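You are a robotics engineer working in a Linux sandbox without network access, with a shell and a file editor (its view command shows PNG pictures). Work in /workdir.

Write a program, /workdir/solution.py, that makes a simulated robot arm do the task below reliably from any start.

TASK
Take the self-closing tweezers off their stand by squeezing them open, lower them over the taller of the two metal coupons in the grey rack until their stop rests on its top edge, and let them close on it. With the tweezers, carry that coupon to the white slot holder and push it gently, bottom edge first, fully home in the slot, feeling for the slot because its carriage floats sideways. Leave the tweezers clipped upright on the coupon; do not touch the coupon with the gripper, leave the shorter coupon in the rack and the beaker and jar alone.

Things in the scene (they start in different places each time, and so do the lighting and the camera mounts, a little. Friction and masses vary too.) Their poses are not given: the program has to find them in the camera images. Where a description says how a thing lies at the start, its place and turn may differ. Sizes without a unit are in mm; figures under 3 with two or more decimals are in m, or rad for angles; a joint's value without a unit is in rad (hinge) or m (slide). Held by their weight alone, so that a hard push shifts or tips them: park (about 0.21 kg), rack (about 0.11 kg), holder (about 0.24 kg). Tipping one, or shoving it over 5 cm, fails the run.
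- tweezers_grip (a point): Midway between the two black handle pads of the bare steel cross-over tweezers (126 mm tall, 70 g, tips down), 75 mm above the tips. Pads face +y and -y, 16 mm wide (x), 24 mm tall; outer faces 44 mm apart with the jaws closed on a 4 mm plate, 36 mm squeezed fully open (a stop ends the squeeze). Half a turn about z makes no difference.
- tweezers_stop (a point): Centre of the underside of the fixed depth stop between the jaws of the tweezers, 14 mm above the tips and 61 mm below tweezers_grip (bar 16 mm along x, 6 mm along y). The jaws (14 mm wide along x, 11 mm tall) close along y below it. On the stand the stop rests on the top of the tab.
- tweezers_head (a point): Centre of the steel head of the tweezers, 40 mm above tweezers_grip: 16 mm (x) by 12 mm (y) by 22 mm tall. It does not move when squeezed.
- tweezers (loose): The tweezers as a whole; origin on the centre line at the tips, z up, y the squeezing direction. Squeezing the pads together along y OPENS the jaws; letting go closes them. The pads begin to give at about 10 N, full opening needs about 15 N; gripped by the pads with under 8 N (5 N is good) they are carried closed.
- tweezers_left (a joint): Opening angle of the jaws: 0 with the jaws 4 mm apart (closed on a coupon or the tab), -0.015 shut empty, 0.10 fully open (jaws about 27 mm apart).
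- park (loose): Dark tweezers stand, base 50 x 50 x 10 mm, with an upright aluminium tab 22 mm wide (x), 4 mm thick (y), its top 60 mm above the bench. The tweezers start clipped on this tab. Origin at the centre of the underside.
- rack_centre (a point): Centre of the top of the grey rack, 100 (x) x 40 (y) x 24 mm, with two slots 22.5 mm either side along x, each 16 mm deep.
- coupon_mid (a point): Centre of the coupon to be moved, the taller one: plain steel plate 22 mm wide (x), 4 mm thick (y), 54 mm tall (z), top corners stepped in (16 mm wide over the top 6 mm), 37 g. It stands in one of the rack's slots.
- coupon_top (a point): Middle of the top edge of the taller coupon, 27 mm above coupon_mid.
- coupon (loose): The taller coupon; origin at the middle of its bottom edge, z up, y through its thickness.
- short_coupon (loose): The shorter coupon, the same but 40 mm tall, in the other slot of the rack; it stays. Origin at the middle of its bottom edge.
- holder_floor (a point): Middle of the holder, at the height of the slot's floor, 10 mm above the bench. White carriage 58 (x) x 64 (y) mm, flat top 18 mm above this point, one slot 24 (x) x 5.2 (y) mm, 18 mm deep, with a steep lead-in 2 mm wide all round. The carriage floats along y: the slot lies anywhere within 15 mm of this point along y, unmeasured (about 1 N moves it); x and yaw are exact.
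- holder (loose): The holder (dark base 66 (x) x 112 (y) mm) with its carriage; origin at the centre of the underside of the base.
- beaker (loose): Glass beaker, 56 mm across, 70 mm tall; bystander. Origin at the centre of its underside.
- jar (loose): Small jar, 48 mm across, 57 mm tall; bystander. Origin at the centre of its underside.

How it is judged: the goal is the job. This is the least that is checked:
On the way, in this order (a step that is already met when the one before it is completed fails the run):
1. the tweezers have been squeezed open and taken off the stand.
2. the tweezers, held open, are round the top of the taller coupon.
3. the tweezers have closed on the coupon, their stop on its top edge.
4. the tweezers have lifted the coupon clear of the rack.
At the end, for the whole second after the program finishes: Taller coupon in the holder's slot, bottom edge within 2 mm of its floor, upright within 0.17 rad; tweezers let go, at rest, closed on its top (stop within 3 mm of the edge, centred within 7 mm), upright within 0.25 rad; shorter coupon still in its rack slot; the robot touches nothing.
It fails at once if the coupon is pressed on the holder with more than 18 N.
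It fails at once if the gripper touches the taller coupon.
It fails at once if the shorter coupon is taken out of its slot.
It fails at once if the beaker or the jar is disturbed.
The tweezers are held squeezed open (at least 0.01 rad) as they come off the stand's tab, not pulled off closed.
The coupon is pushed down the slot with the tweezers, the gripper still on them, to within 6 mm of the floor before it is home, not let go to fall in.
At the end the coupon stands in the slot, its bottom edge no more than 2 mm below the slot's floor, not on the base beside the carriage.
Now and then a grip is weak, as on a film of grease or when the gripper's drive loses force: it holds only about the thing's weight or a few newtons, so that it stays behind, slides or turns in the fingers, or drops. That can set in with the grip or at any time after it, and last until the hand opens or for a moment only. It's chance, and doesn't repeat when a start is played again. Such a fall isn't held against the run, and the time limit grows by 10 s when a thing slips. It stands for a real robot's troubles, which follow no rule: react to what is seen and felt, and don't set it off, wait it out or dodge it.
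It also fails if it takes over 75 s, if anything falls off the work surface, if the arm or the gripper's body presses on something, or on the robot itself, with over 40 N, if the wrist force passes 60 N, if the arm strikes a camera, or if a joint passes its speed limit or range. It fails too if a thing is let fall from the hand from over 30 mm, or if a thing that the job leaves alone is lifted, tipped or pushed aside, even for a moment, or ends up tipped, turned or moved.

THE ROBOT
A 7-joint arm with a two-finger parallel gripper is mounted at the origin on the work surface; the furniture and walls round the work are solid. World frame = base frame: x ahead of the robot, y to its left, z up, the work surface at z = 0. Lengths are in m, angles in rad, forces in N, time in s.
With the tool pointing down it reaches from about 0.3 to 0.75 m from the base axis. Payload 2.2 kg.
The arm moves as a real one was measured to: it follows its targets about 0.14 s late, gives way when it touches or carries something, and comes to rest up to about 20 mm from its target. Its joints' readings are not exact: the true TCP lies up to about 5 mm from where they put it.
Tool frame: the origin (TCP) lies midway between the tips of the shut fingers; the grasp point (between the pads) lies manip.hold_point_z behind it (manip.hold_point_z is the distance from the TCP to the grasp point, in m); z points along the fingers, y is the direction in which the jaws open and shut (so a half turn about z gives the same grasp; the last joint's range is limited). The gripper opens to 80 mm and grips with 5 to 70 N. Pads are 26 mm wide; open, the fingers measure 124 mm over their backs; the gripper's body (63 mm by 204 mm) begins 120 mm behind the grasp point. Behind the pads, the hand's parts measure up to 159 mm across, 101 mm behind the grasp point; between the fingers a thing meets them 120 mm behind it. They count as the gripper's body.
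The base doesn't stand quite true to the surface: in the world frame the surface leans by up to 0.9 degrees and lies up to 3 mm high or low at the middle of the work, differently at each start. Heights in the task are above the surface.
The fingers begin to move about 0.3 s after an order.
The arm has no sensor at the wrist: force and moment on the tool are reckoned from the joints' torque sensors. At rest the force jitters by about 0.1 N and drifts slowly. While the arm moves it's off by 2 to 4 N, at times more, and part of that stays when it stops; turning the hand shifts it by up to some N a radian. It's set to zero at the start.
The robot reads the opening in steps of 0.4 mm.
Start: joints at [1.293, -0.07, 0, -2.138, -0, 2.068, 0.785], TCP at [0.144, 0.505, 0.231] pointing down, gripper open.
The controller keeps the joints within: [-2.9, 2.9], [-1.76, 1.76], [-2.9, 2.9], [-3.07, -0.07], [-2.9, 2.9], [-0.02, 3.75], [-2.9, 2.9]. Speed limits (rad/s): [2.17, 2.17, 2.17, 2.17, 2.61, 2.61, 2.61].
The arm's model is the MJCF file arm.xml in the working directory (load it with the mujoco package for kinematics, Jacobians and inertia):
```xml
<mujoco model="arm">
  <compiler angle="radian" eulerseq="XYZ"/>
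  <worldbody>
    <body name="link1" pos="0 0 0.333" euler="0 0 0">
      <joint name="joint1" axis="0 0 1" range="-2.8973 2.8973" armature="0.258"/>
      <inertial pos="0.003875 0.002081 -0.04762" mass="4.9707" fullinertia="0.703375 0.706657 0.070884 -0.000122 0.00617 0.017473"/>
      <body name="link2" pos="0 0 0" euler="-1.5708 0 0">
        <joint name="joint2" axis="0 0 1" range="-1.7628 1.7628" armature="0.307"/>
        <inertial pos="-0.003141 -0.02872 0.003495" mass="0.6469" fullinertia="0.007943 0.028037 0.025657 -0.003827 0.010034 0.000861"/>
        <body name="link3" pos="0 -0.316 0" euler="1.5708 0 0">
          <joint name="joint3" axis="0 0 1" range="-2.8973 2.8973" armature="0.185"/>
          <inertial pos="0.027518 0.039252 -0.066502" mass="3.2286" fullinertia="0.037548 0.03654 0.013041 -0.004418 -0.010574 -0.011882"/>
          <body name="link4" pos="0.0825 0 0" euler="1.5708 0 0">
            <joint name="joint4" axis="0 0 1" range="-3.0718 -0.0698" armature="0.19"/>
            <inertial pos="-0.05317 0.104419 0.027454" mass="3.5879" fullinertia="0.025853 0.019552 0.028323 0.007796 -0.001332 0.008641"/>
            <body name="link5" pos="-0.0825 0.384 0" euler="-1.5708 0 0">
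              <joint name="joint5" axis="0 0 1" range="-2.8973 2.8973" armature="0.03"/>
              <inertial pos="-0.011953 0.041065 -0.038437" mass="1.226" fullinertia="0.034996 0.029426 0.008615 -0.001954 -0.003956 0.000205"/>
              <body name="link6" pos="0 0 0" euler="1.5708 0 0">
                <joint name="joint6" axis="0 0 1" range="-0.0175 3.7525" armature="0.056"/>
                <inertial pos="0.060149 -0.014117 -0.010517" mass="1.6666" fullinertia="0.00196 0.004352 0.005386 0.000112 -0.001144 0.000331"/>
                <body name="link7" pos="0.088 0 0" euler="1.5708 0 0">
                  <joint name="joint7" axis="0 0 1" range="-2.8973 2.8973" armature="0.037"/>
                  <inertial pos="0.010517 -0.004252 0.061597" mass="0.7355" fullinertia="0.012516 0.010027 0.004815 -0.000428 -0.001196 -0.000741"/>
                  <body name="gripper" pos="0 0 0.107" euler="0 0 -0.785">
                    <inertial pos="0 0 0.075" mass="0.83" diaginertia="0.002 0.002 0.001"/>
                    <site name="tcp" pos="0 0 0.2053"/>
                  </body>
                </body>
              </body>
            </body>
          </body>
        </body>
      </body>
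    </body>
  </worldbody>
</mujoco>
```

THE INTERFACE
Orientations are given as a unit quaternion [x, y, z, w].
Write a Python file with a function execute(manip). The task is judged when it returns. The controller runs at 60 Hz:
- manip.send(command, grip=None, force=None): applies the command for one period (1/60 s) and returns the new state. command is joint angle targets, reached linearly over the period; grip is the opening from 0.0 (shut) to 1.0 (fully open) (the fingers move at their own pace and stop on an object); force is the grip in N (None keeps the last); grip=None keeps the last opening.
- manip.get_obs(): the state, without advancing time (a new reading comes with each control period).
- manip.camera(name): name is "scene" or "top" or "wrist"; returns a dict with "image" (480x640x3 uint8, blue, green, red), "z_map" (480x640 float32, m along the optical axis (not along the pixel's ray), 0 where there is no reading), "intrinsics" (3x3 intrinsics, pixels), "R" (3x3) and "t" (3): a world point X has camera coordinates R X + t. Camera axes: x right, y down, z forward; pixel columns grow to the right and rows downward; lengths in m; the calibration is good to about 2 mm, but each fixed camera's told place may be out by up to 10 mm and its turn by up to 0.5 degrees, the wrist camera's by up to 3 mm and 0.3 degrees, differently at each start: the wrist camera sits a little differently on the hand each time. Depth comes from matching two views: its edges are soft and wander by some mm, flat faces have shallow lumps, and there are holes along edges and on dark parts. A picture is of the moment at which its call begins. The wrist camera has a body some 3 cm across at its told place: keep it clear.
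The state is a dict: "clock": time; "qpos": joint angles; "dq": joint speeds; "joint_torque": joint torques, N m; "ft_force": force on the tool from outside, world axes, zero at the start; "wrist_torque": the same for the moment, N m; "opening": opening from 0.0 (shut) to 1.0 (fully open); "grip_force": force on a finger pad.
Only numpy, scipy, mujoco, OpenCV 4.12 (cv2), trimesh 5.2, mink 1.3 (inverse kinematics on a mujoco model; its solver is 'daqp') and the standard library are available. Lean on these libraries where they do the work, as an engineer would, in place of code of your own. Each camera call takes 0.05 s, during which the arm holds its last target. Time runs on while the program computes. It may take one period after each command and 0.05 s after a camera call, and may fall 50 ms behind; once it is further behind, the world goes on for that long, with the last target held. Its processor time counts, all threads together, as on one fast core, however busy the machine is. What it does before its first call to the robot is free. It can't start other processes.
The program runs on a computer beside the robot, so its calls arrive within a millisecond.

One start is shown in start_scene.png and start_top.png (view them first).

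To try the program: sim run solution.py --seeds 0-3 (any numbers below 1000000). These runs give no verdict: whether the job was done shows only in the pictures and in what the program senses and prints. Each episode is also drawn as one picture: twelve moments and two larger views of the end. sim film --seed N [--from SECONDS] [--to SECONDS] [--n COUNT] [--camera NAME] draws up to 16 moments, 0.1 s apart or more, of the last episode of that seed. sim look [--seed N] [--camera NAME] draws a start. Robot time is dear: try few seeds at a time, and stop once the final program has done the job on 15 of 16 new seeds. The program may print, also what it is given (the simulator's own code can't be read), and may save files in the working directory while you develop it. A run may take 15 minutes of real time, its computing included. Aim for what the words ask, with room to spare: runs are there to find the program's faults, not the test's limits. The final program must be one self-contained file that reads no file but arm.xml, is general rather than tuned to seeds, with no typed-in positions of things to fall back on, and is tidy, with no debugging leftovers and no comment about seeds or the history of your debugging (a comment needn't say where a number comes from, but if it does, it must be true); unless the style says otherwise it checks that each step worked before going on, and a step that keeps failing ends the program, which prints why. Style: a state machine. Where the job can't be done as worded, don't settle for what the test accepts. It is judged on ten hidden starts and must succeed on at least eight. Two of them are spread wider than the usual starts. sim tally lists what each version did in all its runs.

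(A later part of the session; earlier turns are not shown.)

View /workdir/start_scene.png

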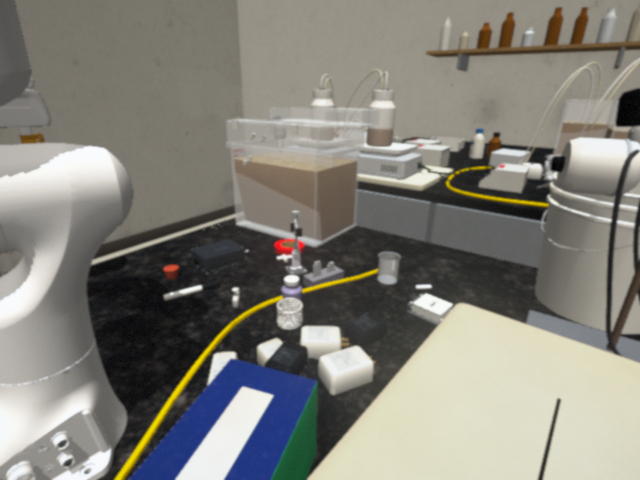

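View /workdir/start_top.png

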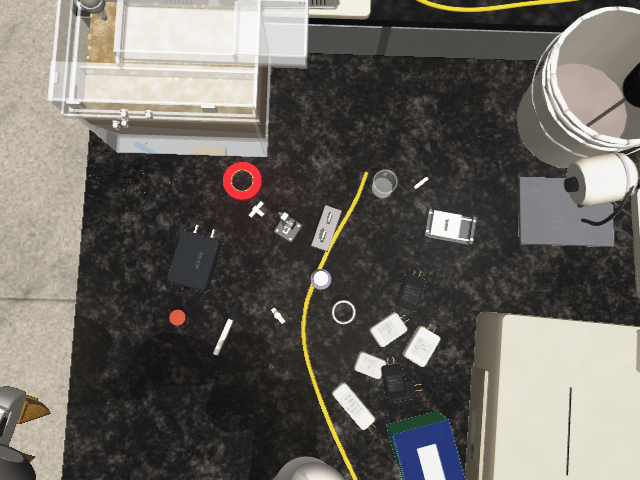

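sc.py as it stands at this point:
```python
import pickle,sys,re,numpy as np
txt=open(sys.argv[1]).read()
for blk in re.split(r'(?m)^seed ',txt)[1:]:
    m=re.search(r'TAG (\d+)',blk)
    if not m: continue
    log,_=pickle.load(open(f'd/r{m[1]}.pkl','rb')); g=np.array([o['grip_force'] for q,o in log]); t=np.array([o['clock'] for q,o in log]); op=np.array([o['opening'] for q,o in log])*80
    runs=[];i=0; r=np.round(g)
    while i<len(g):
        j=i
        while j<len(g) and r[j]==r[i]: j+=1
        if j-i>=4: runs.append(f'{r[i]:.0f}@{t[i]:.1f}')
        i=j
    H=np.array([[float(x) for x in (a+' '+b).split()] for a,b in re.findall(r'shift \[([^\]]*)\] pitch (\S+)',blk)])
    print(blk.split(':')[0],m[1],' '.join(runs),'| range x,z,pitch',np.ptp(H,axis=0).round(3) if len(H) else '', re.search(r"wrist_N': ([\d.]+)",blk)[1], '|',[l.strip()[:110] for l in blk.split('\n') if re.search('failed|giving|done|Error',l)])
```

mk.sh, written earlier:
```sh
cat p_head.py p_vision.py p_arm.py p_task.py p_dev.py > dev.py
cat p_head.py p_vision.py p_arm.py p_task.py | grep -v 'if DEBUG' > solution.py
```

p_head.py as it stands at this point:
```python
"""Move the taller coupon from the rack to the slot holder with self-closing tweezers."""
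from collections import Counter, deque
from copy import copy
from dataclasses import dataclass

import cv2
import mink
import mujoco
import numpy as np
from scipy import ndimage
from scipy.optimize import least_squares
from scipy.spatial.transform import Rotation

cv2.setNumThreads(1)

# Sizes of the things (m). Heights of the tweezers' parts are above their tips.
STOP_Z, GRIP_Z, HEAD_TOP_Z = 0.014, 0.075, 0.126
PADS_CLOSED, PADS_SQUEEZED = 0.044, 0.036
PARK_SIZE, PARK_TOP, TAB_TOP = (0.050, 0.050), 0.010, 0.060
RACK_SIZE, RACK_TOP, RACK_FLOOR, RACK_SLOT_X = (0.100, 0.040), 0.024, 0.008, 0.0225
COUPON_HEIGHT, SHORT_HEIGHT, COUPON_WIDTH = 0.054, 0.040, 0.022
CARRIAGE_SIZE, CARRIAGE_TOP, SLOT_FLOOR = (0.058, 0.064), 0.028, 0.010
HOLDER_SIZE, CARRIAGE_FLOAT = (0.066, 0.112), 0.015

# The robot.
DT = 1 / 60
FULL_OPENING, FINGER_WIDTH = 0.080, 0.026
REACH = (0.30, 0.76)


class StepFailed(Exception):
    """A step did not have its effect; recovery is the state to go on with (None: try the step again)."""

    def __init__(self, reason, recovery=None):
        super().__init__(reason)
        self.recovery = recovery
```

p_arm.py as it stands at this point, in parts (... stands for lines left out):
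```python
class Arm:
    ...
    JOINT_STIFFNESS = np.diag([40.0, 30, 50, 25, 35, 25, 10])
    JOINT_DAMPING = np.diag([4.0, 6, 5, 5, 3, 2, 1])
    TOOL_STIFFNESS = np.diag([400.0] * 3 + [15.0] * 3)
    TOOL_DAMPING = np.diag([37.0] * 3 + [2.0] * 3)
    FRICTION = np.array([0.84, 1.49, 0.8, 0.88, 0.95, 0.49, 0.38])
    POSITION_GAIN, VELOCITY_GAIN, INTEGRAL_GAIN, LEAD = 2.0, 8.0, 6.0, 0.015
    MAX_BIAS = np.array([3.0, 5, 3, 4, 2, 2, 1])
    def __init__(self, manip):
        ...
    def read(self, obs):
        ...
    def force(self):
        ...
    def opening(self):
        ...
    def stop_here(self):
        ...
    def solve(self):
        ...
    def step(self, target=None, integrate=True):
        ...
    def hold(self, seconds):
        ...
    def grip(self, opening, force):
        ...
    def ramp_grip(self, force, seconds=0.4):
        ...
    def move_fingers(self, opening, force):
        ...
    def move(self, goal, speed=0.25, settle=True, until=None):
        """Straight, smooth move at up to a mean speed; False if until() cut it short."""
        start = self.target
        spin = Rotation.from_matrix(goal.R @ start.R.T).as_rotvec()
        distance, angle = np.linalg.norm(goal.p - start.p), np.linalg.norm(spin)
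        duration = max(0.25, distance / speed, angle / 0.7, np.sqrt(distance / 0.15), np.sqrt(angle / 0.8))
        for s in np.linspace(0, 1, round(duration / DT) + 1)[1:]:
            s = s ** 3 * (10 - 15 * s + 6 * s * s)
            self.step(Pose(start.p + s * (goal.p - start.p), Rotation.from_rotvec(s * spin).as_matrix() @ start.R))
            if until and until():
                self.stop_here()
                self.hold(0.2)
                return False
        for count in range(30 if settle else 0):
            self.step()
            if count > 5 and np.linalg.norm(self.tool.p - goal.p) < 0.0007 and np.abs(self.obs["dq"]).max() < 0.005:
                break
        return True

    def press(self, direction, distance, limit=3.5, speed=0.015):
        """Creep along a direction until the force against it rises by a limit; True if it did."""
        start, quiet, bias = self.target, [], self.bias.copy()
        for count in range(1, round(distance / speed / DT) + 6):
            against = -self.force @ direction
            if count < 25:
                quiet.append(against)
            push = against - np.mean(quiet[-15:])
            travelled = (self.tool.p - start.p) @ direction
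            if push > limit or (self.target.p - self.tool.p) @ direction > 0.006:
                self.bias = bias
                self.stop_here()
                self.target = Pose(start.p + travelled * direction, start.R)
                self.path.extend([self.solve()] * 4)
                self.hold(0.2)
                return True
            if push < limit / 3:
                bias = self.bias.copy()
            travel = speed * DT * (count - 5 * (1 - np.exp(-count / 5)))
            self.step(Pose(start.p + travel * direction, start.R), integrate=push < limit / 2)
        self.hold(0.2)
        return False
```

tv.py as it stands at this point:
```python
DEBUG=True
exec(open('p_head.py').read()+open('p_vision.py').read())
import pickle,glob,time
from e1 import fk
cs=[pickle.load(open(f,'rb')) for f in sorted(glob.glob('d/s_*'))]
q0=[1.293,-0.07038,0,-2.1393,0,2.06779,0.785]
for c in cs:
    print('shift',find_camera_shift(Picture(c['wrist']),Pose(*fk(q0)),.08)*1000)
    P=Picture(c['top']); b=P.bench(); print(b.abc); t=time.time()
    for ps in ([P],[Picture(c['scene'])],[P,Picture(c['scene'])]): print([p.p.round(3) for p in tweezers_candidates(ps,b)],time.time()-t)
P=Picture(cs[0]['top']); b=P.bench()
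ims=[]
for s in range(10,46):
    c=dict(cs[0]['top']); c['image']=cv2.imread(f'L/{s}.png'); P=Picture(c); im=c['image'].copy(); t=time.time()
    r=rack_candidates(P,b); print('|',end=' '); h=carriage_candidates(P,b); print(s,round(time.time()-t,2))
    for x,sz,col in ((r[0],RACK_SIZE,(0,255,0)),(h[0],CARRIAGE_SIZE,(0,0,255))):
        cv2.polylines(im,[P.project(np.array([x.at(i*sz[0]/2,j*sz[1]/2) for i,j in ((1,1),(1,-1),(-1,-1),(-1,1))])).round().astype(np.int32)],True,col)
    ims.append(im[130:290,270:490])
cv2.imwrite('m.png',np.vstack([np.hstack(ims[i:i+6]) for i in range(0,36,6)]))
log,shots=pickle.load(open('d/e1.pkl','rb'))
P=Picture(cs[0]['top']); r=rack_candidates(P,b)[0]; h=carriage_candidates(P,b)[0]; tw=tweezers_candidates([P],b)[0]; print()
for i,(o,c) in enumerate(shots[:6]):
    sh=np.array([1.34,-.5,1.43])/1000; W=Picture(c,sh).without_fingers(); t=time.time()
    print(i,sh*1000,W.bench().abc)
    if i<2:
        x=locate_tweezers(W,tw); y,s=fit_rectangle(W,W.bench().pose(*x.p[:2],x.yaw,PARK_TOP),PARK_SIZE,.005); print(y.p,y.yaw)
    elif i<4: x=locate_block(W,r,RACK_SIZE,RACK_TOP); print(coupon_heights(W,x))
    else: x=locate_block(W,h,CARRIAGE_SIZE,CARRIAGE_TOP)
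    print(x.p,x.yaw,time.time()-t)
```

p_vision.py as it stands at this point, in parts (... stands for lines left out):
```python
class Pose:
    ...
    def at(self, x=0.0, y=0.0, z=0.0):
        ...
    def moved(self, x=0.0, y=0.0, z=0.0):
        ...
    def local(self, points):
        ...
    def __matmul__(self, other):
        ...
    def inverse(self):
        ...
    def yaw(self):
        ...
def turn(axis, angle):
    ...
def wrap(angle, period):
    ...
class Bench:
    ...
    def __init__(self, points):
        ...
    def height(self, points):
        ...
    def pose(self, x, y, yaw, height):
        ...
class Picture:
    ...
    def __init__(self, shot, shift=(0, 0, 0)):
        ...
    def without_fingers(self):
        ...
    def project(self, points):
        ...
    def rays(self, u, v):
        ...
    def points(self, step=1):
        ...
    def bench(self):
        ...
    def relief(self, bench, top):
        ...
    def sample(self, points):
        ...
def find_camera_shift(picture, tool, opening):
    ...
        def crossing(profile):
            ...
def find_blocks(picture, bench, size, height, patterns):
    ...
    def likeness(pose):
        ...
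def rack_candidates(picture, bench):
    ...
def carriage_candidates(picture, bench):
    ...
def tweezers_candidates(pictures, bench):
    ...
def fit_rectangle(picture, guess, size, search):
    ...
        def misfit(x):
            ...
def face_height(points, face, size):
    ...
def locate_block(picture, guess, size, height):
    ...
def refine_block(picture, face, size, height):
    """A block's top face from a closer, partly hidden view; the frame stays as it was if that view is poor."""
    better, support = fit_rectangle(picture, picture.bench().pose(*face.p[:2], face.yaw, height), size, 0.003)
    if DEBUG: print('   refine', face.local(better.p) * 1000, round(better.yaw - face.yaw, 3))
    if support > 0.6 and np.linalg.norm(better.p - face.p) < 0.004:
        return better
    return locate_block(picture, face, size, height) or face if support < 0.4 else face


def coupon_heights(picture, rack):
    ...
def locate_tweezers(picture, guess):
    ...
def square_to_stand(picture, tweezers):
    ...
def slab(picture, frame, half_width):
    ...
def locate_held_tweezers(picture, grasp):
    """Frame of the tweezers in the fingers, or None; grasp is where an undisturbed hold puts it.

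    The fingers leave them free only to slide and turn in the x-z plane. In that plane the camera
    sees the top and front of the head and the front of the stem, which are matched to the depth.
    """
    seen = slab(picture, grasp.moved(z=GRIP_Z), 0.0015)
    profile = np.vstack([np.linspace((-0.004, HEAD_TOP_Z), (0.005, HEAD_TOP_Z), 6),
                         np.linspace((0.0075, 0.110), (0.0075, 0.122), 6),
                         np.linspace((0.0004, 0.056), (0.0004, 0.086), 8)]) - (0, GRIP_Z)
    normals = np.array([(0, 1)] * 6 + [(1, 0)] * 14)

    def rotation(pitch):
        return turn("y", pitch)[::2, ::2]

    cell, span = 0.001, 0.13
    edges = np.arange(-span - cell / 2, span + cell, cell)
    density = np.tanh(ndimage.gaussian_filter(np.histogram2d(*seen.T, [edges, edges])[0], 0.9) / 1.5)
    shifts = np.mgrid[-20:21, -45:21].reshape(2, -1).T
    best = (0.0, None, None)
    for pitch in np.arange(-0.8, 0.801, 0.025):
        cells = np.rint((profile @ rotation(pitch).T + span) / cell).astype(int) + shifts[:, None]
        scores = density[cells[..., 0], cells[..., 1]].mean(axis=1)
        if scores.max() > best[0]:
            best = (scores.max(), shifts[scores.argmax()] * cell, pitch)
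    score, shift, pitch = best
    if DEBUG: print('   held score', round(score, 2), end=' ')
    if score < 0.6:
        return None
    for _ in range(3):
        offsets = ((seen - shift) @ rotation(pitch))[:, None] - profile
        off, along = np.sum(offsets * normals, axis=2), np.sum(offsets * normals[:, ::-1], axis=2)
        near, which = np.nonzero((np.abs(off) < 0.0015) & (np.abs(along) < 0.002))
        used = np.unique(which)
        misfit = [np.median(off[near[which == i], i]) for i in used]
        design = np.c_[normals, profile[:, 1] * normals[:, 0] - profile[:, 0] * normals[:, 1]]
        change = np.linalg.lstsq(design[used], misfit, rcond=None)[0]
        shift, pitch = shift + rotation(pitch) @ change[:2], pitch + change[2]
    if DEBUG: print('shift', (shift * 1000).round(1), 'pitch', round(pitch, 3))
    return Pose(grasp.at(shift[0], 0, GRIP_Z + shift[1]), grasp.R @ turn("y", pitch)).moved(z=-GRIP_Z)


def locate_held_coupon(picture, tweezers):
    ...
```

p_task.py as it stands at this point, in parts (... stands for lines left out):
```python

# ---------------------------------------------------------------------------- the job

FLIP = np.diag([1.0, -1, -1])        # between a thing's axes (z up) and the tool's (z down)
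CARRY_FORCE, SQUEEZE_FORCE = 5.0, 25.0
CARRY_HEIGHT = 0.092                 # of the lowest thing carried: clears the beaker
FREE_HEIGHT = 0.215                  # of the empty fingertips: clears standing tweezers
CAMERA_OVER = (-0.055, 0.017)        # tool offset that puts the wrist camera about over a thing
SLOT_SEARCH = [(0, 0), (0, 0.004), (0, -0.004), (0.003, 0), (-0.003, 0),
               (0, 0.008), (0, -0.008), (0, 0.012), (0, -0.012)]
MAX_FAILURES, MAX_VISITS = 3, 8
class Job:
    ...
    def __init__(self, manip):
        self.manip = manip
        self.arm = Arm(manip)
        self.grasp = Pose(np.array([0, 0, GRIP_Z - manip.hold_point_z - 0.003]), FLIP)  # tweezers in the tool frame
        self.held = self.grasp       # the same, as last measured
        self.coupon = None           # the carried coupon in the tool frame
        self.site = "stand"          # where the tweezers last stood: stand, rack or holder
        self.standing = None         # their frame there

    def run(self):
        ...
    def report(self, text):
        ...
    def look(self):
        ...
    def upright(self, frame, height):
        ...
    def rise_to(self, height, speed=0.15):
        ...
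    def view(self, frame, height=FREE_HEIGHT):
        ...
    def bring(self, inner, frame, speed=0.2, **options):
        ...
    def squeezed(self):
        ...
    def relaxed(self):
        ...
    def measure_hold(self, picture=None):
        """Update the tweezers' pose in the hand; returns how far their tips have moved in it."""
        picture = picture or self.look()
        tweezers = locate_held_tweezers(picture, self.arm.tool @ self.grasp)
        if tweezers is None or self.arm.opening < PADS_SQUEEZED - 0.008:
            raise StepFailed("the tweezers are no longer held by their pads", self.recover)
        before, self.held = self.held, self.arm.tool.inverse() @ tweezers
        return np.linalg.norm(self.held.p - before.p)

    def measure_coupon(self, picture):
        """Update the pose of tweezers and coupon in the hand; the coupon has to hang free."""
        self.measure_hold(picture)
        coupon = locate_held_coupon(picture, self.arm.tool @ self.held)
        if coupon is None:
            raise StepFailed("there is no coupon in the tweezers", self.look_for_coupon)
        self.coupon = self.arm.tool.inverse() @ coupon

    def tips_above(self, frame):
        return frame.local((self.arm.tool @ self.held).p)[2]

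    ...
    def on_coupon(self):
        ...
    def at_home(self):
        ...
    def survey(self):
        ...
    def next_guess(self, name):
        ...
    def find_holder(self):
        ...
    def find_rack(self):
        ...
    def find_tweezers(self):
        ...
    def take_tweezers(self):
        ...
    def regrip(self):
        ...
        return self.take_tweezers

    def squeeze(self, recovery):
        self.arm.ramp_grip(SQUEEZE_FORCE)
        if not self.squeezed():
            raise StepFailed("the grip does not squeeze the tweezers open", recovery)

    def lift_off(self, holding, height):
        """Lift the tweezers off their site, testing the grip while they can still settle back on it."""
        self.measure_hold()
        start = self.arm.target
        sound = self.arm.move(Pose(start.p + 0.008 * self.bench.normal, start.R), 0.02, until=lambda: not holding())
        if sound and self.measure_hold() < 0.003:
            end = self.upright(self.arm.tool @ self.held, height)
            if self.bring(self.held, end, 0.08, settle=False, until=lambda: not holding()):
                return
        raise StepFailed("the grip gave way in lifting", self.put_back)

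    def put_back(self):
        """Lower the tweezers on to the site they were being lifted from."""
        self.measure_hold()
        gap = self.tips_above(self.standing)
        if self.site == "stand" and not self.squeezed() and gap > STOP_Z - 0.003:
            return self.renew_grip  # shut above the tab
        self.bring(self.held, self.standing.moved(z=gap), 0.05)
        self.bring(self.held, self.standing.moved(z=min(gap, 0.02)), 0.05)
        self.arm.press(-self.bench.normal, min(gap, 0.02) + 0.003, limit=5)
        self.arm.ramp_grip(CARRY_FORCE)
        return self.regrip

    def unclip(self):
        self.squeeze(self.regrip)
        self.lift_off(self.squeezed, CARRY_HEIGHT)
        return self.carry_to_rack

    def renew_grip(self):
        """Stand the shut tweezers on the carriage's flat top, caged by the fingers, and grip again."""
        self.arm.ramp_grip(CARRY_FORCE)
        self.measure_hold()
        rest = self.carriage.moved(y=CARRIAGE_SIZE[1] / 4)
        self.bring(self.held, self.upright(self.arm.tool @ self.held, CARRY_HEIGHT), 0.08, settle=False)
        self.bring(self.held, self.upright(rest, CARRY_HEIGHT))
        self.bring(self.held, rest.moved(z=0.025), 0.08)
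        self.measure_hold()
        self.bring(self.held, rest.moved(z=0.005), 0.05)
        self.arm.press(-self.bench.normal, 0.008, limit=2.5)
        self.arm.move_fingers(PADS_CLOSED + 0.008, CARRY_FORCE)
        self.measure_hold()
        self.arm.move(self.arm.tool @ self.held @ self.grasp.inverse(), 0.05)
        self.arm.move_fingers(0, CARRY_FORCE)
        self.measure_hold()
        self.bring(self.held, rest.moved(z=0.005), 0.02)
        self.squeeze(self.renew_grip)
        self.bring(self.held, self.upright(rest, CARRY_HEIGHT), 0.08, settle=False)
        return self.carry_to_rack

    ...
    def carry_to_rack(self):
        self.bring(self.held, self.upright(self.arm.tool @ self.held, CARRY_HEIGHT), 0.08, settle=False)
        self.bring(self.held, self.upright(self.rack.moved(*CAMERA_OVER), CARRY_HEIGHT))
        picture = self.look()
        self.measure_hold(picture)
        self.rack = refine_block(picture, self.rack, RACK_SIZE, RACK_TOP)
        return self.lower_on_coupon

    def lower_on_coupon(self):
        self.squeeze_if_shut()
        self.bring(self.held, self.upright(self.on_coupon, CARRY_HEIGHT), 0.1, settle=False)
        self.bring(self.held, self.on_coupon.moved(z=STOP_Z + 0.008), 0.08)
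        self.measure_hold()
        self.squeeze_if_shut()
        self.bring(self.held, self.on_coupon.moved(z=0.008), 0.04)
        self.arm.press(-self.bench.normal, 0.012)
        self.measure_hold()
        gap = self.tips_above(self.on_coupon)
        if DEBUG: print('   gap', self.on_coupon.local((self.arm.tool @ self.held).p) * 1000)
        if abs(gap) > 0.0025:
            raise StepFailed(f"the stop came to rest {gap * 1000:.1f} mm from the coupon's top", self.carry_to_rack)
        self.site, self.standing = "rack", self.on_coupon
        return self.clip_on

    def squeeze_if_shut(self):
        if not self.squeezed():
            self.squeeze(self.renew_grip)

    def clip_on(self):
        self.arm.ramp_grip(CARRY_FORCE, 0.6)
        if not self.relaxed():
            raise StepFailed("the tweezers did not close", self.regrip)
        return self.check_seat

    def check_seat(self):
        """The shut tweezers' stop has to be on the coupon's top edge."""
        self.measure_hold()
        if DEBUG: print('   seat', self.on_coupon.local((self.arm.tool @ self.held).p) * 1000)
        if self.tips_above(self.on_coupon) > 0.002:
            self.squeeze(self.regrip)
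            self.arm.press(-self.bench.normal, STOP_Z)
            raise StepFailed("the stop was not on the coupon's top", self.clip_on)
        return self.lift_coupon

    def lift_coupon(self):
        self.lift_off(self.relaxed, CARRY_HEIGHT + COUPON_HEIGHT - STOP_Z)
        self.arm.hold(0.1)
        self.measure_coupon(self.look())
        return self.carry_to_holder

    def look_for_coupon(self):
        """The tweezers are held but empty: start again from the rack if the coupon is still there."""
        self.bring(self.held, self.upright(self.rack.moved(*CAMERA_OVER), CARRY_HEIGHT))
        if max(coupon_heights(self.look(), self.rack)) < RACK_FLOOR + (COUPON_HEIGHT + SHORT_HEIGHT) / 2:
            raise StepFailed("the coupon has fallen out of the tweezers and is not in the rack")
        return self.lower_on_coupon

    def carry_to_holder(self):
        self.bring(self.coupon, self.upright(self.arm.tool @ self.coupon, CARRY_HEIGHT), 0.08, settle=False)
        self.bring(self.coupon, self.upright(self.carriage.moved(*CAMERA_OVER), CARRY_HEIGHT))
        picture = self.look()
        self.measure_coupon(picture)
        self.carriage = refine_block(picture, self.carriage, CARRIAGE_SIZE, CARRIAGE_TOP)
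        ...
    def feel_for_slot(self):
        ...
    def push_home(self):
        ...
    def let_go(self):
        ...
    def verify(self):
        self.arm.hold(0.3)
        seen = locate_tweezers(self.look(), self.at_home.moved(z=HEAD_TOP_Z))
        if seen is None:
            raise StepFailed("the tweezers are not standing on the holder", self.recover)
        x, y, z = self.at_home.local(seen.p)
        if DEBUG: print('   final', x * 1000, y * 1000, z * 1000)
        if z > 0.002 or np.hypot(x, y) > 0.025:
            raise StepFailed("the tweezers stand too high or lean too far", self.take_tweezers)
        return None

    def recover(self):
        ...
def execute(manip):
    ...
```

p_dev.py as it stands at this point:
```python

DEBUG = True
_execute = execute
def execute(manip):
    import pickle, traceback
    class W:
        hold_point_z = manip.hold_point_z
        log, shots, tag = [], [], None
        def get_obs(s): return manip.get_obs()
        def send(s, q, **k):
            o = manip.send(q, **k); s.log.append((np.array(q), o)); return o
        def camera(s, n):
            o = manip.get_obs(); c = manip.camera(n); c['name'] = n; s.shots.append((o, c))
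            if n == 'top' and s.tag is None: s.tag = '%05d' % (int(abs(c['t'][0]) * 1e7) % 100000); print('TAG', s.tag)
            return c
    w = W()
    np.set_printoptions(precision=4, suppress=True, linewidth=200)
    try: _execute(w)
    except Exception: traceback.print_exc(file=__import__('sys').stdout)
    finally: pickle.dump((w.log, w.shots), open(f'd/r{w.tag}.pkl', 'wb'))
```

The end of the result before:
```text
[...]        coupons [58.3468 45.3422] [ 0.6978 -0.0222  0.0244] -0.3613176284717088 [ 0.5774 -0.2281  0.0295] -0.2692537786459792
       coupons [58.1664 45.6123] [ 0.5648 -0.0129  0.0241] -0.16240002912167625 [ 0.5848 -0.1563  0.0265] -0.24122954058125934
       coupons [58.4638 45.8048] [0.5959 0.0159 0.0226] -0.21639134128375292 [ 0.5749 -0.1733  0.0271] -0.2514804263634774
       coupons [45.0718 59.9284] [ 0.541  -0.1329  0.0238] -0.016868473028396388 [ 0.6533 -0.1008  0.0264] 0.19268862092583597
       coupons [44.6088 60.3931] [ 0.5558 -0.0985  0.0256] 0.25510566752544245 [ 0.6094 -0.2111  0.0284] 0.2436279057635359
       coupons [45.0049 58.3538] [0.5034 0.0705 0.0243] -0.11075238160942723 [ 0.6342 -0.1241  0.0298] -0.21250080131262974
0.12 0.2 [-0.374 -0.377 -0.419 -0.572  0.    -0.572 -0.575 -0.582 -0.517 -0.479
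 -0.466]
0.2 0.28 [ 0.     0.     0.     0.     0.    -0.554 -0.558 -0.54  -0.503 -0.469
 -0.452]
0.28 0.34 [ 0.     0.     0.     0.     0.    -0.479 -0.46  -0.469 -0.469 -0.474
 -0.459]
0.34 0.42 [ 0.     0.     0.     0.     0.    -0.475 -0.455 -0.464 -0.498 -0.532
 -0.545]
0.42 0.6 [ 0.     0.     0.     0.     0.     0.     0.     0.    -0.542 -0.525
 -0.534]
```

```bash
cd /workdir; python - <<'E'
def rep(s,a,b):
    assert s.count(a)==1,(s.count(a),a); return s.replace(a,b)
s=open('p_head.py').read(); s=rep(s,"REACH = (0.30, 0.76)","REACH = (0.28, 0.80)"); open('p_head.py','w').write(s)
s=open('p_arm.py').read()
s=rep(s,'''        """Straight, smooth move at up to a mean speed; False if until() cut it short."""
        start = self.target
''','''        """Smooth move, arcing round the base, at up to a mean speed; False if until() cut it short."""
        start = self.target
        first, last = (np.array([np.hypot(x, y), np.arctan2(y, x), z]) for x, y, z in (start.p, goal.p))
''')
s=rep(s,'''        distance, angle = np.linalg.norm(goal.p - start.p), np.linalg.norm(spin)
''','''        distance, angle = np.linalg.norm(goal.p - start.p), max(np.linalg.norm(spin), abs(last[1] - first[1]))
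''')
s=rep(s,'''            self.step(Pose(start.p + s * (goal.p - start.p), Rotation.from_rotvec(s * spin).as_matrix() @ start.R))
''','''            radius, bearing, z = first + s * (last - first)
            self.step(Pose(np.array([radius * np.cos(bearing), radius * np.sin(bearing), z]),
                           Rotation.from_rotvec(s * spin).as_matrix() @ start.R))
''')
s=rep(s,"speed=0.015):","speed=0.015, until=None):")
s=rep(s,'''        """Creep along a direction until the force against it rises by a limit; True if it did."""''','''        """Creep along a direction until the force against it rises by a limit, then ease off."""''')
s=rep(s,'''            if push > limit or (self.target.p - self.tool.p) @ direction > 0.006:''','''            if push > limit or (self.target.p - self.tool.p) @ direction > 0.006:''')
s=rep(s,'''                self.hold(0.2)
                return True
''','''                break
''')
s=rep(s,'''        self.hold(0.2)
        return False

''','''        self.hold(0.2)

''')
s=rep(s,"speed=0.015, until=None):","speed=0.015):")
open('p_arm.py','w').write(s)
s=open('p_vision.py').read()
s=rep(s,"np.mgrid[-20:21, -45:21]","np.mgrid[-20:21, -65:31]")
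s=rep(s,'''        return better
    return locate_block(picture, face, size, height) or face if support < 0.4 else face
''','''        return better
    return face
''')
open('p_vision.py','w').write(s)

s=open('p_task.py').read()
s=rep(s,"CARRY_FORCE, SQUEEZE_FORCE = 5.0, 25.0","CARRY_FORCE, FIRM_FORCE, SQUEEZE_FORCE = 5.0, 7.0, 25.0  # the first two leave the tweezers shut")
s=rep(s,'''        self.standing = None         # their frame there
''','''        self.standing = None         # their frame there
        self.height_error = 0.0      # how much too high the camera sees the tweezers, found by touch
''')
s=rep(s,"self.arm.opening < PADS_SQUEEZED - 0.008:\n            raise StepFailed(\"the tweezers are no longer held by their pads\"","self.arm.opening < 0.008:\n            raise StepFailed(\"the tweezers are no longer in the fingers\"")
s=rep(s,'''        self.measure_hold(picture)
        coupon =''','''        if self.measure_hold(picture) > 0.004:
            self.report("the tweezers have moved in the fingers; gripping more firmly")
            self.arm.grip(0, FIRM_FORCE)
        coupon =''')
s=rep(s,"return frame.local((self.arm.tool @ self.held).p)[2]","return frame.local((self.arm.tool @ self.held).p)[2] - self.height_error")
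s=rep(s,'''        """Lower the tweezers on to the site they were being lifted from."""
        self.measure_hold()
        gap = self.tips_above(self.standing)
        if self.site == "stand" and not self.squeezed() and gap > STOP_Z - 0.003:
            return self.renew_grip  # shut above the tab
        self.bring(self.held, self.standing.moved(z=gap), 0.05)
        self.bring(self.held, self.standing.moved(z=min(gap, 0.02)), 0.05)
        self.arm.press(-self.bench.normal, min(gap, 0.02) + 0.003, limit=5)
''','''        """Settle the tweezers on the site below them, so that the fingers can let go."""
        self.measure_hold()
        gap = self.tips_above(self.standing)
        if not self.loaded and not self.squeezed() and gap > STOP_Z - 0.001:
            return self.renew_grip  # they have shut above the site and cannot go on to it
        if gap > 0.02:
            self.bring(self.held, self.standing.moved(z=0.02), 0.05)
        self.arm.press(-self.bench.normal, min(gap, 0.02) + 0.003, limit=6)
''')
s=rep(s,'''        self.site = "stand" ''','''        self.loaded = False          # whether the tweezers are clipped on the coupon
        self.site = "stand" ''')
a=s.index("    def lower_on_coupon"); b=s.index("    def clip_on")
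s=s[:a]+'''    def lower_on_coupon(self):
        self.loaded = False
        self.squeeze_if_shut()
        self.bring(self.held, self.upright(self.on_coupon, CARRY_HEIGHT), 0.1, settle=False)
        self.bring(self.held, self.on_coupon.moved(z=STOP_Z + 0.008), 0.08)
        self.measure_hold()
        self.squeeze_if_shut()
        self.site, self.standing = "rack", self.on_coupon
        if not self.bring(self.held, self.on_coupon.moved(z=0.008), 0.04, until=lambda: not self.squeezed()):
            raise StepFailed("the tweezers shut on the way down", self.put_back)
        self.arm.press(-self.bench.normal, 0.012)
        if not self.squeezed():
            raise StepFailed("the tweezers shut on the way down", self.put_back)
        self.measure_hold()
        gap = self.tips_above(self.on_coupon)
        if DEBUG: print('   gap', self.on_coupon.local((self.arm.tool @ self.held).p) * 1000)
        if abs(gap) > 0.0025:
            raise StepFailed(f"the stop came to rest {gap * 1000:.1f} mm from the coupon's top", self.carry_to_rack)
        self.height_error += gap
        return self.clip_on

'''+s[b:]
s=rep(s,'''    def lift_off(''','''    def squeeze_if_shut(self):
        if not self.squeezed():
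            self.squeeze(self.renew_grip)

    def lift_off(''')
s=rep(s,'''        return self.lift_coupon
''','''        self.loaded = True
        return self.lift_coupon
''')
s=rep(s,'''        if z > 0.002 or''','''        if z - self.height_error > 0.002 or''')
open('p_task.py','w').write(s)
E
cat > p_dev.py <<'E'

DEBUG = True
_execute = execute
def execute(manip):
    import pickle, traceback, json, os
    faults = json.load(open('faults.json')) if os.path.exists('faults.json') else {}
    class W:
        hold_point_z = manip.hold_point_z
        log, shots, tag, t0, over = [], [], None, None, False
        def get_obs(s): return manip.get_obs()
        def send(s, q, **k):
            f = faults.get(s.tag); o = manip.get_obs()
            if f and s.t0 is not None and not s.over and o['clock'] > s.t0 + f['delay']:
                if k.get('grip', 0) > .5 or o['clock'] > s.t0 + f['delay'] + f.get('for', 99): s.over = True; print('FAULT OVER', round(o['clock'], 2))
                else: k = dict(k, **f['order'])
            o = manip.send(q, **k); s.log.append((np.array(q), o)); return o
        def camera(s, n):
            o = manip.get_obs(); c = manip.camera(n); c['name'] = n; s.shots.append((o, c))
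            if n == 'top' and s.tag is None: s.tag = '%05d' % (int(abs(c['t'][0]) * 1e7) % 100000); print('TAG', s.tag, faults.get(s.tag))
            return c
    w = W(); rep = Job.report
    def report(job, text):
        f = faults.get(w.tag)
        if f and w.t0 is None and text.startswith('> ' + f['state']): w.t0 = job.arm.obs['clock']
        rep(job, text)
    Job.report = report
    np.set_printoptions(precision=4, suppress=True, linewidth=200)
    try: _execute(w)
    except Exception: traceback.print_exc(file=__import__('sys').stdout)
    finally: Job.report = rep; pickle.dump((w.log, w.shots), open(f'd/r{w.tag}.pkl', 'wb'))
E
cat > faults.json <<'E'
{"37130":{"state":"unclip","delay":0.85,"order":{"force":5}},
 "60842":{"state":"carry_to_rack","delay":0.3,"order":{"force":5}},
 "95110":{"state":"lower_on_coupon","delay":2.2,"order":{"force":0.7}},
 "32086":{"state":"carry_to_holder","delay":0.3,"for":0.05,"order":{"grip":0.552}}}
E
sh mk.sh; sim run dev.py --seeds 4-7 > o2.txt; python sc.py o2.txt; grep -vE "rect|rise|refine|coupon points|head top|base" o2.txt | cut -c1-130 | awk '/^seed/{p=0;print} /TAG/{print} /> unclip/{p=1} p'
```

```text
4 37130 0@0.2 5@10.5 25@11.1 5@11.6 0@13.4 5@17.6 25@18.3 5@24.7 0@33.6 | range x,z,pitch [0.7   2.9   0.027] 8.78 | ['11.7 s  unclip failed: the grip gave way in lifting', '35.5 s  done: the coupon is home in the slot with the tweezers clipped on it']
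5 60842 0@0.2 5@9.4 25@10.1 5@12.1 0@18.6 5@19.9 25@20.9 5@26.3 0@34.7 | range x,z,pitch [1.4   5.6   0.019] 4.82 | ['14.1 s  lower_on_coupon failed: the grip does not squeeze the tweezers open', '36.6 s  done: the coupon is home in the slot with the tweezers clipped on it']
6 95110 0@0.2 5@9.8 25@10.5 5@16.1 0@17.8 5@22.1 0@30.8 | range x,z,pitch [0.8   1.9   0.018] 4.31 | ['16.4 s  lower_on_coupon failed: the tweezers shut on the way down', '32.6 s  done: the coupon is home in the slot with the tweezers clipped on it']
7 32086 0@0.2 5@8.8 25@9.4 5@15.9 5@18.9 0@23.8 | range x,z,pitch [0.4  2.1  0.02] 5.82 | ['25.7 s  done: the coupon is home in the slot with the tweezers clipped on it']
seed 4: ran (36.84 s, 0.12 s of it while the program computed)
    TAG 37130 {'state': 'unclip', 'delay': 0.85, 'order': {'force': 5}}
     10.7 s  > unclip open 42.9 gf 5.0 F [3.1 2.9 1.4] err [-0.1 -0.1  0.2]
       held score 0.98 shift [0.4 2. ] pitch -0.003
     11.7 s  unclip failed: the grip gave way in lifting
     11.7 s  > put_back open 42.9 gf 5.0 F [ 3.7  4.3 -1.3] err [-0.3 -0.   1. ]
       held score 0.96 shift [ 0.5 -0.9] pitch -0.011
     13.1 s  > regrip open 42.9 gf 5.0 F [1.6 3.6 8.8] err [0.8 0.  3.7]
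    FAULT OVER 13.06
     14.9 s  > take_tweezers open 80.1 gf 0.0 F [2.9 3.7 0.3] err [ 0.5  1.5 -0.2]
       held score 0.97 shift [ 0.1 -0.1] pitch -0.002
     17.8 s  > unclip open 42.9 gf 5.0 F [2.3 3.3 1.6] err [-0.2 -0.5  0.3]
       held score 0.98 shift [0.2 1.9] pitch 0.0
       held score 0.98 shift [0.3 1.9] pitch -0.009
     19.5 s  > carry_to_rack open 34.3 gf 25.0 F [3.  4.7 0. ] err [ 0.3  0.2 -0.5]
       held score 0.98 shift [0.2 1.8] pitch -0.003
     21.5 s  > lower_on_coupon open 34.3 gf 25.0 F [-0.3  3.  -0.3] err [ 0.6 -0.3  0.2]
       held score 0.98 shift [0.1 1.8] pitch 0.0
       held score 0.98 shift [0.1 1.8] pitch -0.0
       gap [ 1.1195 -1.067   0.1629]
     24.1 s  > clip_on open 34.3 gf 25.0 F [-0.5  2.6  1.1] err [ 1.1 -0.6  0.3]
     24.9 s  > check_seat open 42.9 gf 5.0 F [0.2 3.2 3.9] err [ 2.  -0.6  1.9]
       held score 0.98 shift [ 0. -0.] pitch 0.013
       seat [ 1.0149 -1.355  -0.0118]
     24.9 s  > lift_coupon open 42.9 gf 5.0 F [0.2 3.2 3.9] err [ 2.  -0.6  1.9]
       held score 0.97 shift [-0.2 -0.1] pitch 0.016
       held score 0.97 shift [-0.  -0.3] pitch 0.003
       held score 0.96 shift [ 0.1 -0.3] pitch -0.002
     27.0 s  > carry_to_holder open 42.9 gf 5.0 F [ 0.2  3.8 -2.3] err [0.  0.7 0. ]
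       held score 0.97 shift [ 0.2 -0.3] pitch -0.004
       held score 0.97 shift [ 0.  -0.3] pitch 0.002
     30.6 s  > feel_for_slot open 42.9 gf 5.0 F [ 1.   3.6 -1. ] err [-0.3 -0.1  0.3]
       held score 0.97 shift [ 0.2 -0.2] pitch -0.008
       home [ 2.2717 -0.5234 -0.0822] [  2.2177  -0.5928 -18.0857]
     33.2 s  > push_home open 42.9 gf 5.0 F [-0.4  2.7  1.7] err [ 0.9 -0.2  0.2]
     33.2 s  > let_go open 42.9 gf 5.0 F [-0.4  2.7  1.7] err [ 0.9 -0.2  0.2]
     35.2 s  > verify open 80.1 gf 0.0 F [0.2 2.8 0.3] err [0.5 0.4 0.1]
       final 3.0573881066226876 0.34002214934998637 -0.41722215175606864
     35.5 s  done: the coupon is home in the slot with the tweezers clipped on it
seed 5: ran (37.99 s, 0.11 s of it while the program computed)
    TAG 60842 {'state': 'carry_to_rack', 'delay': 0.3, 'order': {'force': 5}}
      9.6 s  > unclip open 42.9 gf 5.0 F [ 3.  -2.6  2.3] err [-0.1  0.1  0.2]
       held score 0.98 shift [-0.2  1.3] pitch -0.004
       held score 0.98 shift [0.2 1.4] pitch -0.007
     11.7 s  > carry_to_rack open 34.3 gf 25.0 F [ 2.6 -1.6 -0.1] err [ 0.   1.  -0.4]
       held score 0.96 shift [-0.2 -3.1] pitch -0.005
     13.5 s  > lower_on_coupon open 44.4 gf 5.0 F [ 3.  -1.  -1.4] err [ 0.1 -0.8  0.3]
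     14.1 s  lower_on_coupon failed: the grip does not squeeze the tweezers open
     14.1 s  > renew_grip open 44.4 gf 5.0 F [ 3.  -1.2 -1.3] err [ 0.1 -0.8  0.3]
       held score 0.95 shift [ 0.  -3.1] pitch -0.011
       held score 0.97 shift [-0.  -3.1] pitch -0.005
    FAULT OVER 18.26
       held score 0.88 shift [-0.3 -2.9] pitch 0.001
       held score 0.97 shift [-1.   0.1] pitch -0.013
     21.8 s  > carry_to_rack open 34.3 gf 25.0 F [ 2.9 -1.3 -1.5] err [ 0.3  0.5 -0.2]
       held score 0.98 shift [-1.1  2.5] pitch -0.014
     23.1 s  > lower_on_coupon open 34.3 gf 25.0 F [ 2.7 -2.9 -0.9] err [-0.4 -0.1  0. ]
       held score 0.97 shift [-0.9  2.5] pitch -0.018
       held score 0.99 shift [-1.2  2.4] pitch -0.009
       gap [-0.1362 -0.3114 -1.2738]
     25.6 s  > clip_on open 34.3 gf 25.0 F [ 1.8 -1.5  1.9] err [ 0.7 -0.2  0.1]
     26.4 s  > check_seat open 42.9 gf 5.0 F [ 2.2 -1.3  4.2] err [ 1.5 -0.4  1.7]
       held score 0.98 shift [-0.9  0.6] pitch -0.002
       seat [ 0.526  -0.6077 -1.4759]
     26.4 s  > lift_coupon open 42.9 gf 5.0 F [ 2.2 -1.3  4.2] err [ 1.5 -0.4  1.7]
       held score 0.98 shift [-1.2  0.6] pitch -0.002
       held score 0.97 shift [-1.   0.3] pitch -0.011
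       held score 0.97 shift [-0.9  0.3] pitch -0.012
     28.6 s  > carry_to_holder open 42.9 gf 5.0 F [ 2.3 -1.2 -0.7] err [0.1 0.5 0. ]
       held score 0.97 shift [-0.8  0.4] pitch -0.015
       held score 0.97 shift [-1.1  0.4] pitch -0.009
     31.7 s  > feel_for_slot open 42.9 gf 5.0 F [ 2.6 -2.6 -0. ] err [-0.4 -0.4  0.4]
       held score 0.98 shift [-1.   0.5] pitch -0.011
       home [-0.0097 -0.0497 -1.4668] [  0.9941  -0.0635 -19.4638]
     34.3 s  > push_home open 42.9 gf 5.0 F [ 3.6 -0.4  3.9] err [ 0.6 -0.2  1.4]
     34.3 s  > let_go open 42.9 gf 5.0 F [ 3.6 -0.4  3.9] err [ 0.6 -0.2  1.4]
     36.3 s  > verify open 80.1 gf 0.0 F [ 3.3 -0.3  0.1] err [ 0.6  0.6 -0. ]
       final 0.5448361600397778 0.8034988641488852 -0.829909582913062
     36.6 s  done: the coupon is home in the slot with the tweezers clipped on it
seed 6: ran (33.98 s, 0.07 s of it while the program computed)
    TAG 95110 {'state': 'lower_on_coupon', 'delay': 2.2, 'order': {'force': 0.7}}
     10.0 s  > unclip open 42.9 gf 5.0 F [ 1. -4.  1.] err [-0.1  0.2  0.2]
       held score 0.97 shift [0.6 1.5] pitch -0.018
       held score 0.98 shift [0.5 1.5] pitch -0.015
     12.1 s  > carry_to_rack open 34.3 gf 25.0 F [-0.2 -4.4 -0.5] err [ 0.1  0.9 -0.4]
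       held score 0.97 shift [0.8 1.5] pitch -0.017
     13.9 s  > lower_on_coupon open 34.3 gf 25.0 F [ 0.  -4.5 -0.9] err [ 0.6 -0.1  0.5]
       held score 0.96 shift [0.6 1.5] pitch -0.018
     16.4 s  lower_on_coupon failed: the tweezers shut on the way down
     16.4 s  > put_back open 42.9 gf 5.0 F [-0.1 -4.   2.4] err [ 0.8 -0.5  0.2]
       held score 0.98 shift [0.5 1.2] pitch -0.015
     17.5 s  > regrip open 42.9 gf 5.0 F [ 0.6 -4.4  5. ] err [ 0.6 -0.5  2.4]
    FAULT OVER 17.48
     19.3 s  > take_tweezers open 80.1 gf 0.0 F [ 1.4 -3.3  0.3] err [ 0.4  1.1 -0.2]
       held score 0.98 shift [-0.  -0.3] pitch -0.007
     22.2 s  > check_seat open 42.9 gf 5.0 F [ 1.  -3.6  1.5] err [-0.1 -0.5  0.1]
       held score 0.97 shift [ 0.1 -0.3] pitch -0.01
       seat [-0.0283 -0.5813 -0.5303]
     22.2 s  > lift_coupon open 42.9 gf 5.0 F [ 1.  -3.6  1.5] err [-0.1 -0.5  0.1]
       held score 0.97 shift [ 0.2 -0.2] pitch -0.011
       held score 0.96 shift [ 0.4 -0.3] pitch -0.017
       held score 0.97 shift [ 0.2 -0.4] pitch -0.014
     24.4 s  > carry_to_holder open 42.9 gf 5.0 F [ 1.4 -4.4 -2.4] err [0.1 1.1 0. ]
       held score 0.97 shift [ 0.2 -0.3] pitch -0.013
       held score 0.98 shift [ 0.1 -0.3] pitch -0.008
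     27.8 s  > feel_for_slot open 42.9 gf 5.0 F [ 0.5 -3.1  0.3] err [-0.3 -0.3  0.3]
       held score 0.97 shift [ 0.1 -0.2] pitch -0.0
       home [ 0.2936 -0.3608 -0.8514] [ -0.1986  -0.4095 -18.8491]
     30.4 s  > push_home open 42.9 gf 5.0 F [-0.  -3.7  2.3] err [ 0.6 -0.5  0.1]
     30.4 s  > let_go open 42.9 gf 5.0 F [-0.  -3.7  2.3] err [ 0.6 -0.5  0.1]
     32.3 s  > verify open 80.1 gf 0.0 F [ 0.4 -3.4 -0.2] err [0.6 0.6 0. ]
       final -1.5217974895335864 -12.650856176427421 -1.1529356021171624
     32.6 s  done: the coupon is home in the slot with the tweezers clipped on it
seed 7: ran (27.03 s, 0.08 s of it while the program computed)
    TAG 32086 {'state': 'carry_to_holder', 'delay': 0.3, 'for': 0.05, 'order': {'grip': 0.552}}
      8.9 s  > unclip open 42.9 gf 5.0 F [-1.5 -3.7  0.9] err [-0.2  0.   0.2]
       held score 0.99 shift [0.7 2. ] pitch -0.013
       held score 0.99 shift [0.7 2. ] pitch -0.007
     11.1 s  > carry_to_rack open 34.3 gf 25.0 F [-0.6 -1.3 -1.3] err [-0.1  1.3 -0.3]
       held score 0.98 shift [0.8 2. ] pitch -0.007
     12.3 s  > lower_on_coupon open 34.3 gf 25.0 F [ 0.4 -1.7 -0.8] err [ 0.1 -0.2  0.2]
       held score 0.98 shift [0.6 2. ] pitch -0.011
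       held score 0.99 shift [0.8 2. ] pitch -0.012
       gap [ 1.6751 -0.1285  0.2563]
     15.2 s  > clip_on open 34.3 gf 25.0 F [-0.4 -3.2  0.3] err [ 1.2 -0.3  0.2]
     16.0 s  > check_seat open 42.9 gf 5.0 F [-1.6 -2.4  4.4] err [ 2.3 -0.4  1.9]
       held score 0.99 shift [0.6 0.2] pitch 0.001
       seat [1.6691 0.0563 0.1097]
     16.0 s  > lift_coupon open 42.9 gf 5.0 F [-1.6 -2.4  4.4] err [ 2.3 -0.4  1.9]
       held score 0.98 shift [0.7 0.1] pitch -0.003
       held score 0.98 shift [0.9 0. ] pitch -0.013
       held score 0.98 shift [ 0.8 -0.1] pitch -0.011
     18.2 s  > carry_to_holder open 42.9 gf 5.0 F [-1.1 -2.2 -1. ] err [0.  1.3 0. ]
    FAULT OVER 18.53
       held score 0.97 shift [ 1. -0.] pitch -0.019
       held score 0.98 shift [ 0.9 -0.1] pitch -0.014
     20.8 s  > feel_for_slot open 42.9 gf 5.0 F [-1.  -2.6  0.5] err [-0.4 -0.2  0.4]
       held score 0.98 shift [0.9 0.1] pitch -0.007
       home [ 2.3243 -0.398  -0.1563] [  0.6197  -0.4626 -18.1508]
     23.4 s  > push_home open 42.9 gf 5.0 F [-1.1 -2.5  3.9] err [ 1.1 -0.6  2.6]
     23.4 s  > let_go open 42.9 gf 5.0 F [-1.1 -2.5  3.9] err [ 1.1 -0.6  2.6]
     25.4 s  > verify open 80.1 gf 0.0 F [-0.1 -1.7  1.1] err [ 0.5  0.6 -0. ]
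       final 1.5047245799699729 -13.244729961297159 -0.7974803668698569
     25.7 s  done: the coupon is home in the slot with the tweezers clipped on it
seed 4 drawn, picture: /workdir/pics/film_19_4.png
seed 5 drawn, picture: /workdir/pics/film_19_5.png
seed 6 drawn, picture: /workdir/pics/film_19_6.png
seed 7 drawn, picture: /workdir/pics/film_19_7.png
```

```bash
cd /workdir; python - <<'E'
s=open('p_dev.py').read()
s=s.replace("w.t0 = job.arm.obs['clock']\n","""
            w.t0 = job.arm.obs['clock']
            if 'shift' in f: job.carriage = job.carriage.moved(*f['shift']); w.over = True
""")
open('p_dev.py','w').write(s)
E
cat > faults.json <<'E'
{"37130":{"state":"lift_coupon","delay":0.0,"order":{"grip":0.558}},
 "60842":{"state":"feel_for_slot","delay":0,"shift":[0,0.008]},
 "32086":{"state":"carry_to_holder","delay":0.3,"for":0.085,"order":{"grip":0.575}}}
E
sh mk.sh; sim run dev.py --seeds 4,5,7 > o3.txt; python sc.py o3.txt; grep -vE "rect|rise|refine|head top|base" o3.txt | cut -c1-130 | awk '/^seed/{p=0;print} /TAG/{print} /> lift_coupon/{p=1} p'
```

```text
4 37130 0@0.2 5@10.5 25@11.1 5@17.6 0@18.2 5@24.4 0@33.3 | range x,z,pitch [1.4   7.8   0.019] 4.86 | ['18.7 s  lift_coupon failed: the grip gave way in lifting', '35.1 s  done: the coupon is home in the slot with the tweezers clipped on it']
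5 60842 0@0.2 5@9.4 25@10.0 5@16.8 0@35.9 | range x,z,pitch [0.4   2.1   0.029] 8.31 | ['37.8 s  done: the coupon is home in the slot with the tweezers clipped on it']
seed 4: ran (36.49 s, 0.09 s of it while the program computed)
    TAG 37130 {'state': 'lift_coupon', 'delay': 0.0, 'order': {'grip': 0.558}}
     17.7 s  > lift_coupon open 42.9 gf 5.0 F [0.9 3.6 3.4] err [ 1.9 -0.   1.9]
       held score 0.97 shift [0.5 0.1] pitch 0.003
       held score 0.97 shift [ 0.3 -5.7] pitch -0.011
     18.7 s  lift_coupon failed: the grip gave way in lifting
     18.7 s  > put_back open 44.7 gf 0.0 F [ 1.2  1.4 -1. ] err [ 0.7  0.  -0.1]
       held score 0.98 shift [-0.1 -5.8] pitch -0.005
     19.9 s  > regrip open 44.7 gf 0.0 F [1.2 2.9 0.3] err [-1.1 -0.   0.4]
    FAULT OVER 19.86
     21.6 s  > take_tweezers open 80.1 gf 0.0 F [0.2 3.6 0.8] err [ 0.1  0.2 -0.1]
       held score 0.98 shift [-0.7  0.2] pitch -0.001
     24.5 s  > check_seat open 42.9 gf 5.0 F [0.6 2.5 0.8] err [-0.2 -0.2  0.1]
       held score 0.97 shift [-0.7  0.1] pitch 0.005
       seat [-0.3434 -0.1806  0.1086]
     24.5 s  > lift_coupon open 42.9 gf 5.0 F [0.6 2.5 0.8] err [-0.2 -0.2  0.1]
       held score 0.98 shift [-0.4  0.1] pitch -0.005
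       held score 0.97 shift [-0.6  0. ] pitch -0.001
       held score 0.98 shift [-0.5  0.1] pitch 0.001
       coupon points 78 [ 9.2796 10.5781 10.9395]
     26.7 s  > carry_to_holder open 42.9 gf 5.0 F [ 0.1  2.7 -1.9] err [0.  0.8 0. ]
       held score 0.97 shift [-0.4  0.2] pitch -0.009
       coupon points 66 [8.6797 9.4326 9.6981]
       held score 0.97 shift [-0.6  0.1] pitch 0.002
       coupon points 90 [ 9.1705  9.9158 10.2134]
     29.9 s  > feel_for_slot open 42.9 gf 5.0 F [ 0.6  2.4 -1.1] err [-0.2  0.2  0.3]
       held score 0.98 shift [-0.4  0.1] pitch 0.004
       home [ 0.9604 -0.6196 -0.103 ] [  0.645   -0.7043 -18.1027]
     32.9 s  > push_home open 42.9 gf 5.0 F [-0.4  3.4  1.1] err [ 0.8 -0.3  0.2]
     32.9 s  > let_go open 42.9 gf 5.0 F [-0.4  3.4  1.1] err [ 0.8 -0.3  0.2]
     34.8 s  > verify open 80.1 gf 0.0 F [ 0.9  2.7 -1.6] err [0.4 0.2 0.1]
       final 2.593921520652863 0.44148282671462397 -0.318138823601326
     35.1 s  done: the coupon is home in the slot with the tweezers clipped on it
seed 5: ran (39.16 s, 0.07 s of it while the program computed)
    TAG 60842 {'state': 'feel_for_slot', 'delay': 0, 'shift': [0, 0.008]}
     17.0 s  > lift_coupon open 42.9 gf 5.0 F [ 0.7 -1.5  8.3] err [ 1.7 -0.4  4.1]
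       held score 0.98 shift [-0.2 -0.4] pitch 0.017
       held score 0.97 shift [-0.2 -0.7] pitch 0.0
       held score 0.96 shift [-0.  -0.7] pitch -0.004
       coupon points 60 [ 9.873 10.692 11.099]
     19.2 s  > carry_to_holder open 42.9 gf 5.0 F [ 1.8 -1.3 -1.4] err [0.1 0.4 0.1]
       held score 0.98 shift [-0.2 -0.7] pitch 0.0
       coupon points 69 [ 9.3167 10.9919 11.3465]
       held score 0.96 shift [ 0.2 -0.6] pitch -0.005
       coupon points 77 [ 9.3035 10.4798 10.7728]
     22.2 s  > feel_for_slot open 42.9 gf 5.0 F [ 2.9 -1.3 -0.1] err [-0.3 -0.1  0.3]
       held score 0.95 shift [ 0.1 -0.6] pitch -0.003
       home [ 0.2639 -0.4433 16.5191] [ 0.5505 -0.466  -1.4808]
       held score 0.97 shift [-0.1 -0.6] pitch 0.005
       home [-0.1999  3.8713 16.5625] [-0.1585  3.8472 -1.4384]
       held score 0.97 shift [-0.1 -0.6] pitch 0.008
       home [ 0.9516 -3.4428 16.5678] [ 1.2808 -3.3761 -1.4317]
       held score 0.95 shift [ 0.1 -0.6] pitch -0.004
       home [ 4.2255 -0.9473 16.561 ] [ 5.0217 -1.013  -1.4319]
       held score 0.97 shift [ 0.  -0.6] pitch 0.005
       home [-3.3025 -0.2312 16.57  ] [-3.3177 -0.2549 -1.4309]
       held score 0.98 shift [-0.1 -0.6] pitch 0.008
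       home [ 0.2096  7.5469 16.5258] [ 0.4403  7.4932 -1.4744]
       held score 0.97 shift [ 0.  -0.6] pitch 0.006
       home [ 0.6075 -8.4432 -1.5356] [  1.0599  -8.4511 -19.534 ]
     35.5 s  > push_home open 42.9 gf 5.0 F [ 2.6 -1.1  2.8] err [ 0.5 -0.6  1.5]
     35.5 s  > let_go open 42.9 gf 5.0 F [ 2.6 -1.1  2.8] err [ 0.5 -0.6  1.5]
     37.5 s  > verify open 80.1 gf 0.0 F [ 2.8 -2.4 -0.3] err [ 0.4  0.2 -0. ]
       final 1.0480014587959623 -6.978152555130023 -0.9173789941878483
     37.8 s  done: the coupon is home in the slot with the tweezers clipped on it
seed 7: stopped at 30.02 s: the program stopped with an error, or used up its computing time (30.02 s, 0.09 s of it while the prog
    TAG 32086 {'state': 'carry_to_holder', 'delay': 0.3, 'for': 0.085, 'order': {'grip': 0.575}}
     16.0 s  > lift_coupon open 42.9 gf 5.0 F [-1.7 -2.3  4.1] err [ 2.1 -0.3  2. ]
       held score 0.98 shift [0.7 0.2] pitch 0.006
       held score 0.98 shift [ 0.8 -0.1] pitch -0.01
       held score 0.98 shift [ 0.7 -0.1] pitch -0.01
       coupon points 78 [ 9.4448 10.3848 10.7111]
     18.1 s  > carry_to_holder open 42.9 gf 5.0 F [-1.3 -2.  -1.1] err [0.  1.3 0. ]
    FAULT OVER 18.52
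       held score 0.0  19.8 s  carry_to_holder failed: the tweezers are no longer in the fingers
     19.8 s  > recover open 0.4 gf 0.0 F [ 0.1 -0.1 -0.5] err [-0.5 -0.3  0.5]
     24.3 s  recover failed: the tweezers have fallen over
     24.3 s  > recover open 80.1 gf 0.0 F [-1.  -2.8 -1.6] err [-0.2 -0.1 -0.2]
     26.9 s  recover failed: the tweezers have fallen over
     26.9 s  > recover open 80.1 gf 0.0 F [ 0.1 -0.8 -0.3] err [0.5 0.  0.3]
     30.0 s  recover failed: the tweezers have fallen over
     30.0 s  giving up: recover keeps failing
seed 4 drawn, picture: /workdir/pics/film_22_4.png
seed 5 drawn, picture: /workdir/pics/film_22_5.png
seed 7 drawn, picture: /workdir/pics/film_22_7.png
Traceback (most recent call last):
  File "/workdir/sc.py", line 6, in <module>
    log,_=pickle.load(open(f'd/r{m[1]}.pkl','rb')); g=np.array([o['grip_force'] for q,o in log]); t=np.array([o['clock'] for q,o in log]); op=np.array([o['opening'] for q,o in log])*80
          ~~~~~~~~~~~^^^^^^^^^^^^^^^^^^^^^^^^^^^^^
_pickle.UnpicklingError: pickle data was truncated
```

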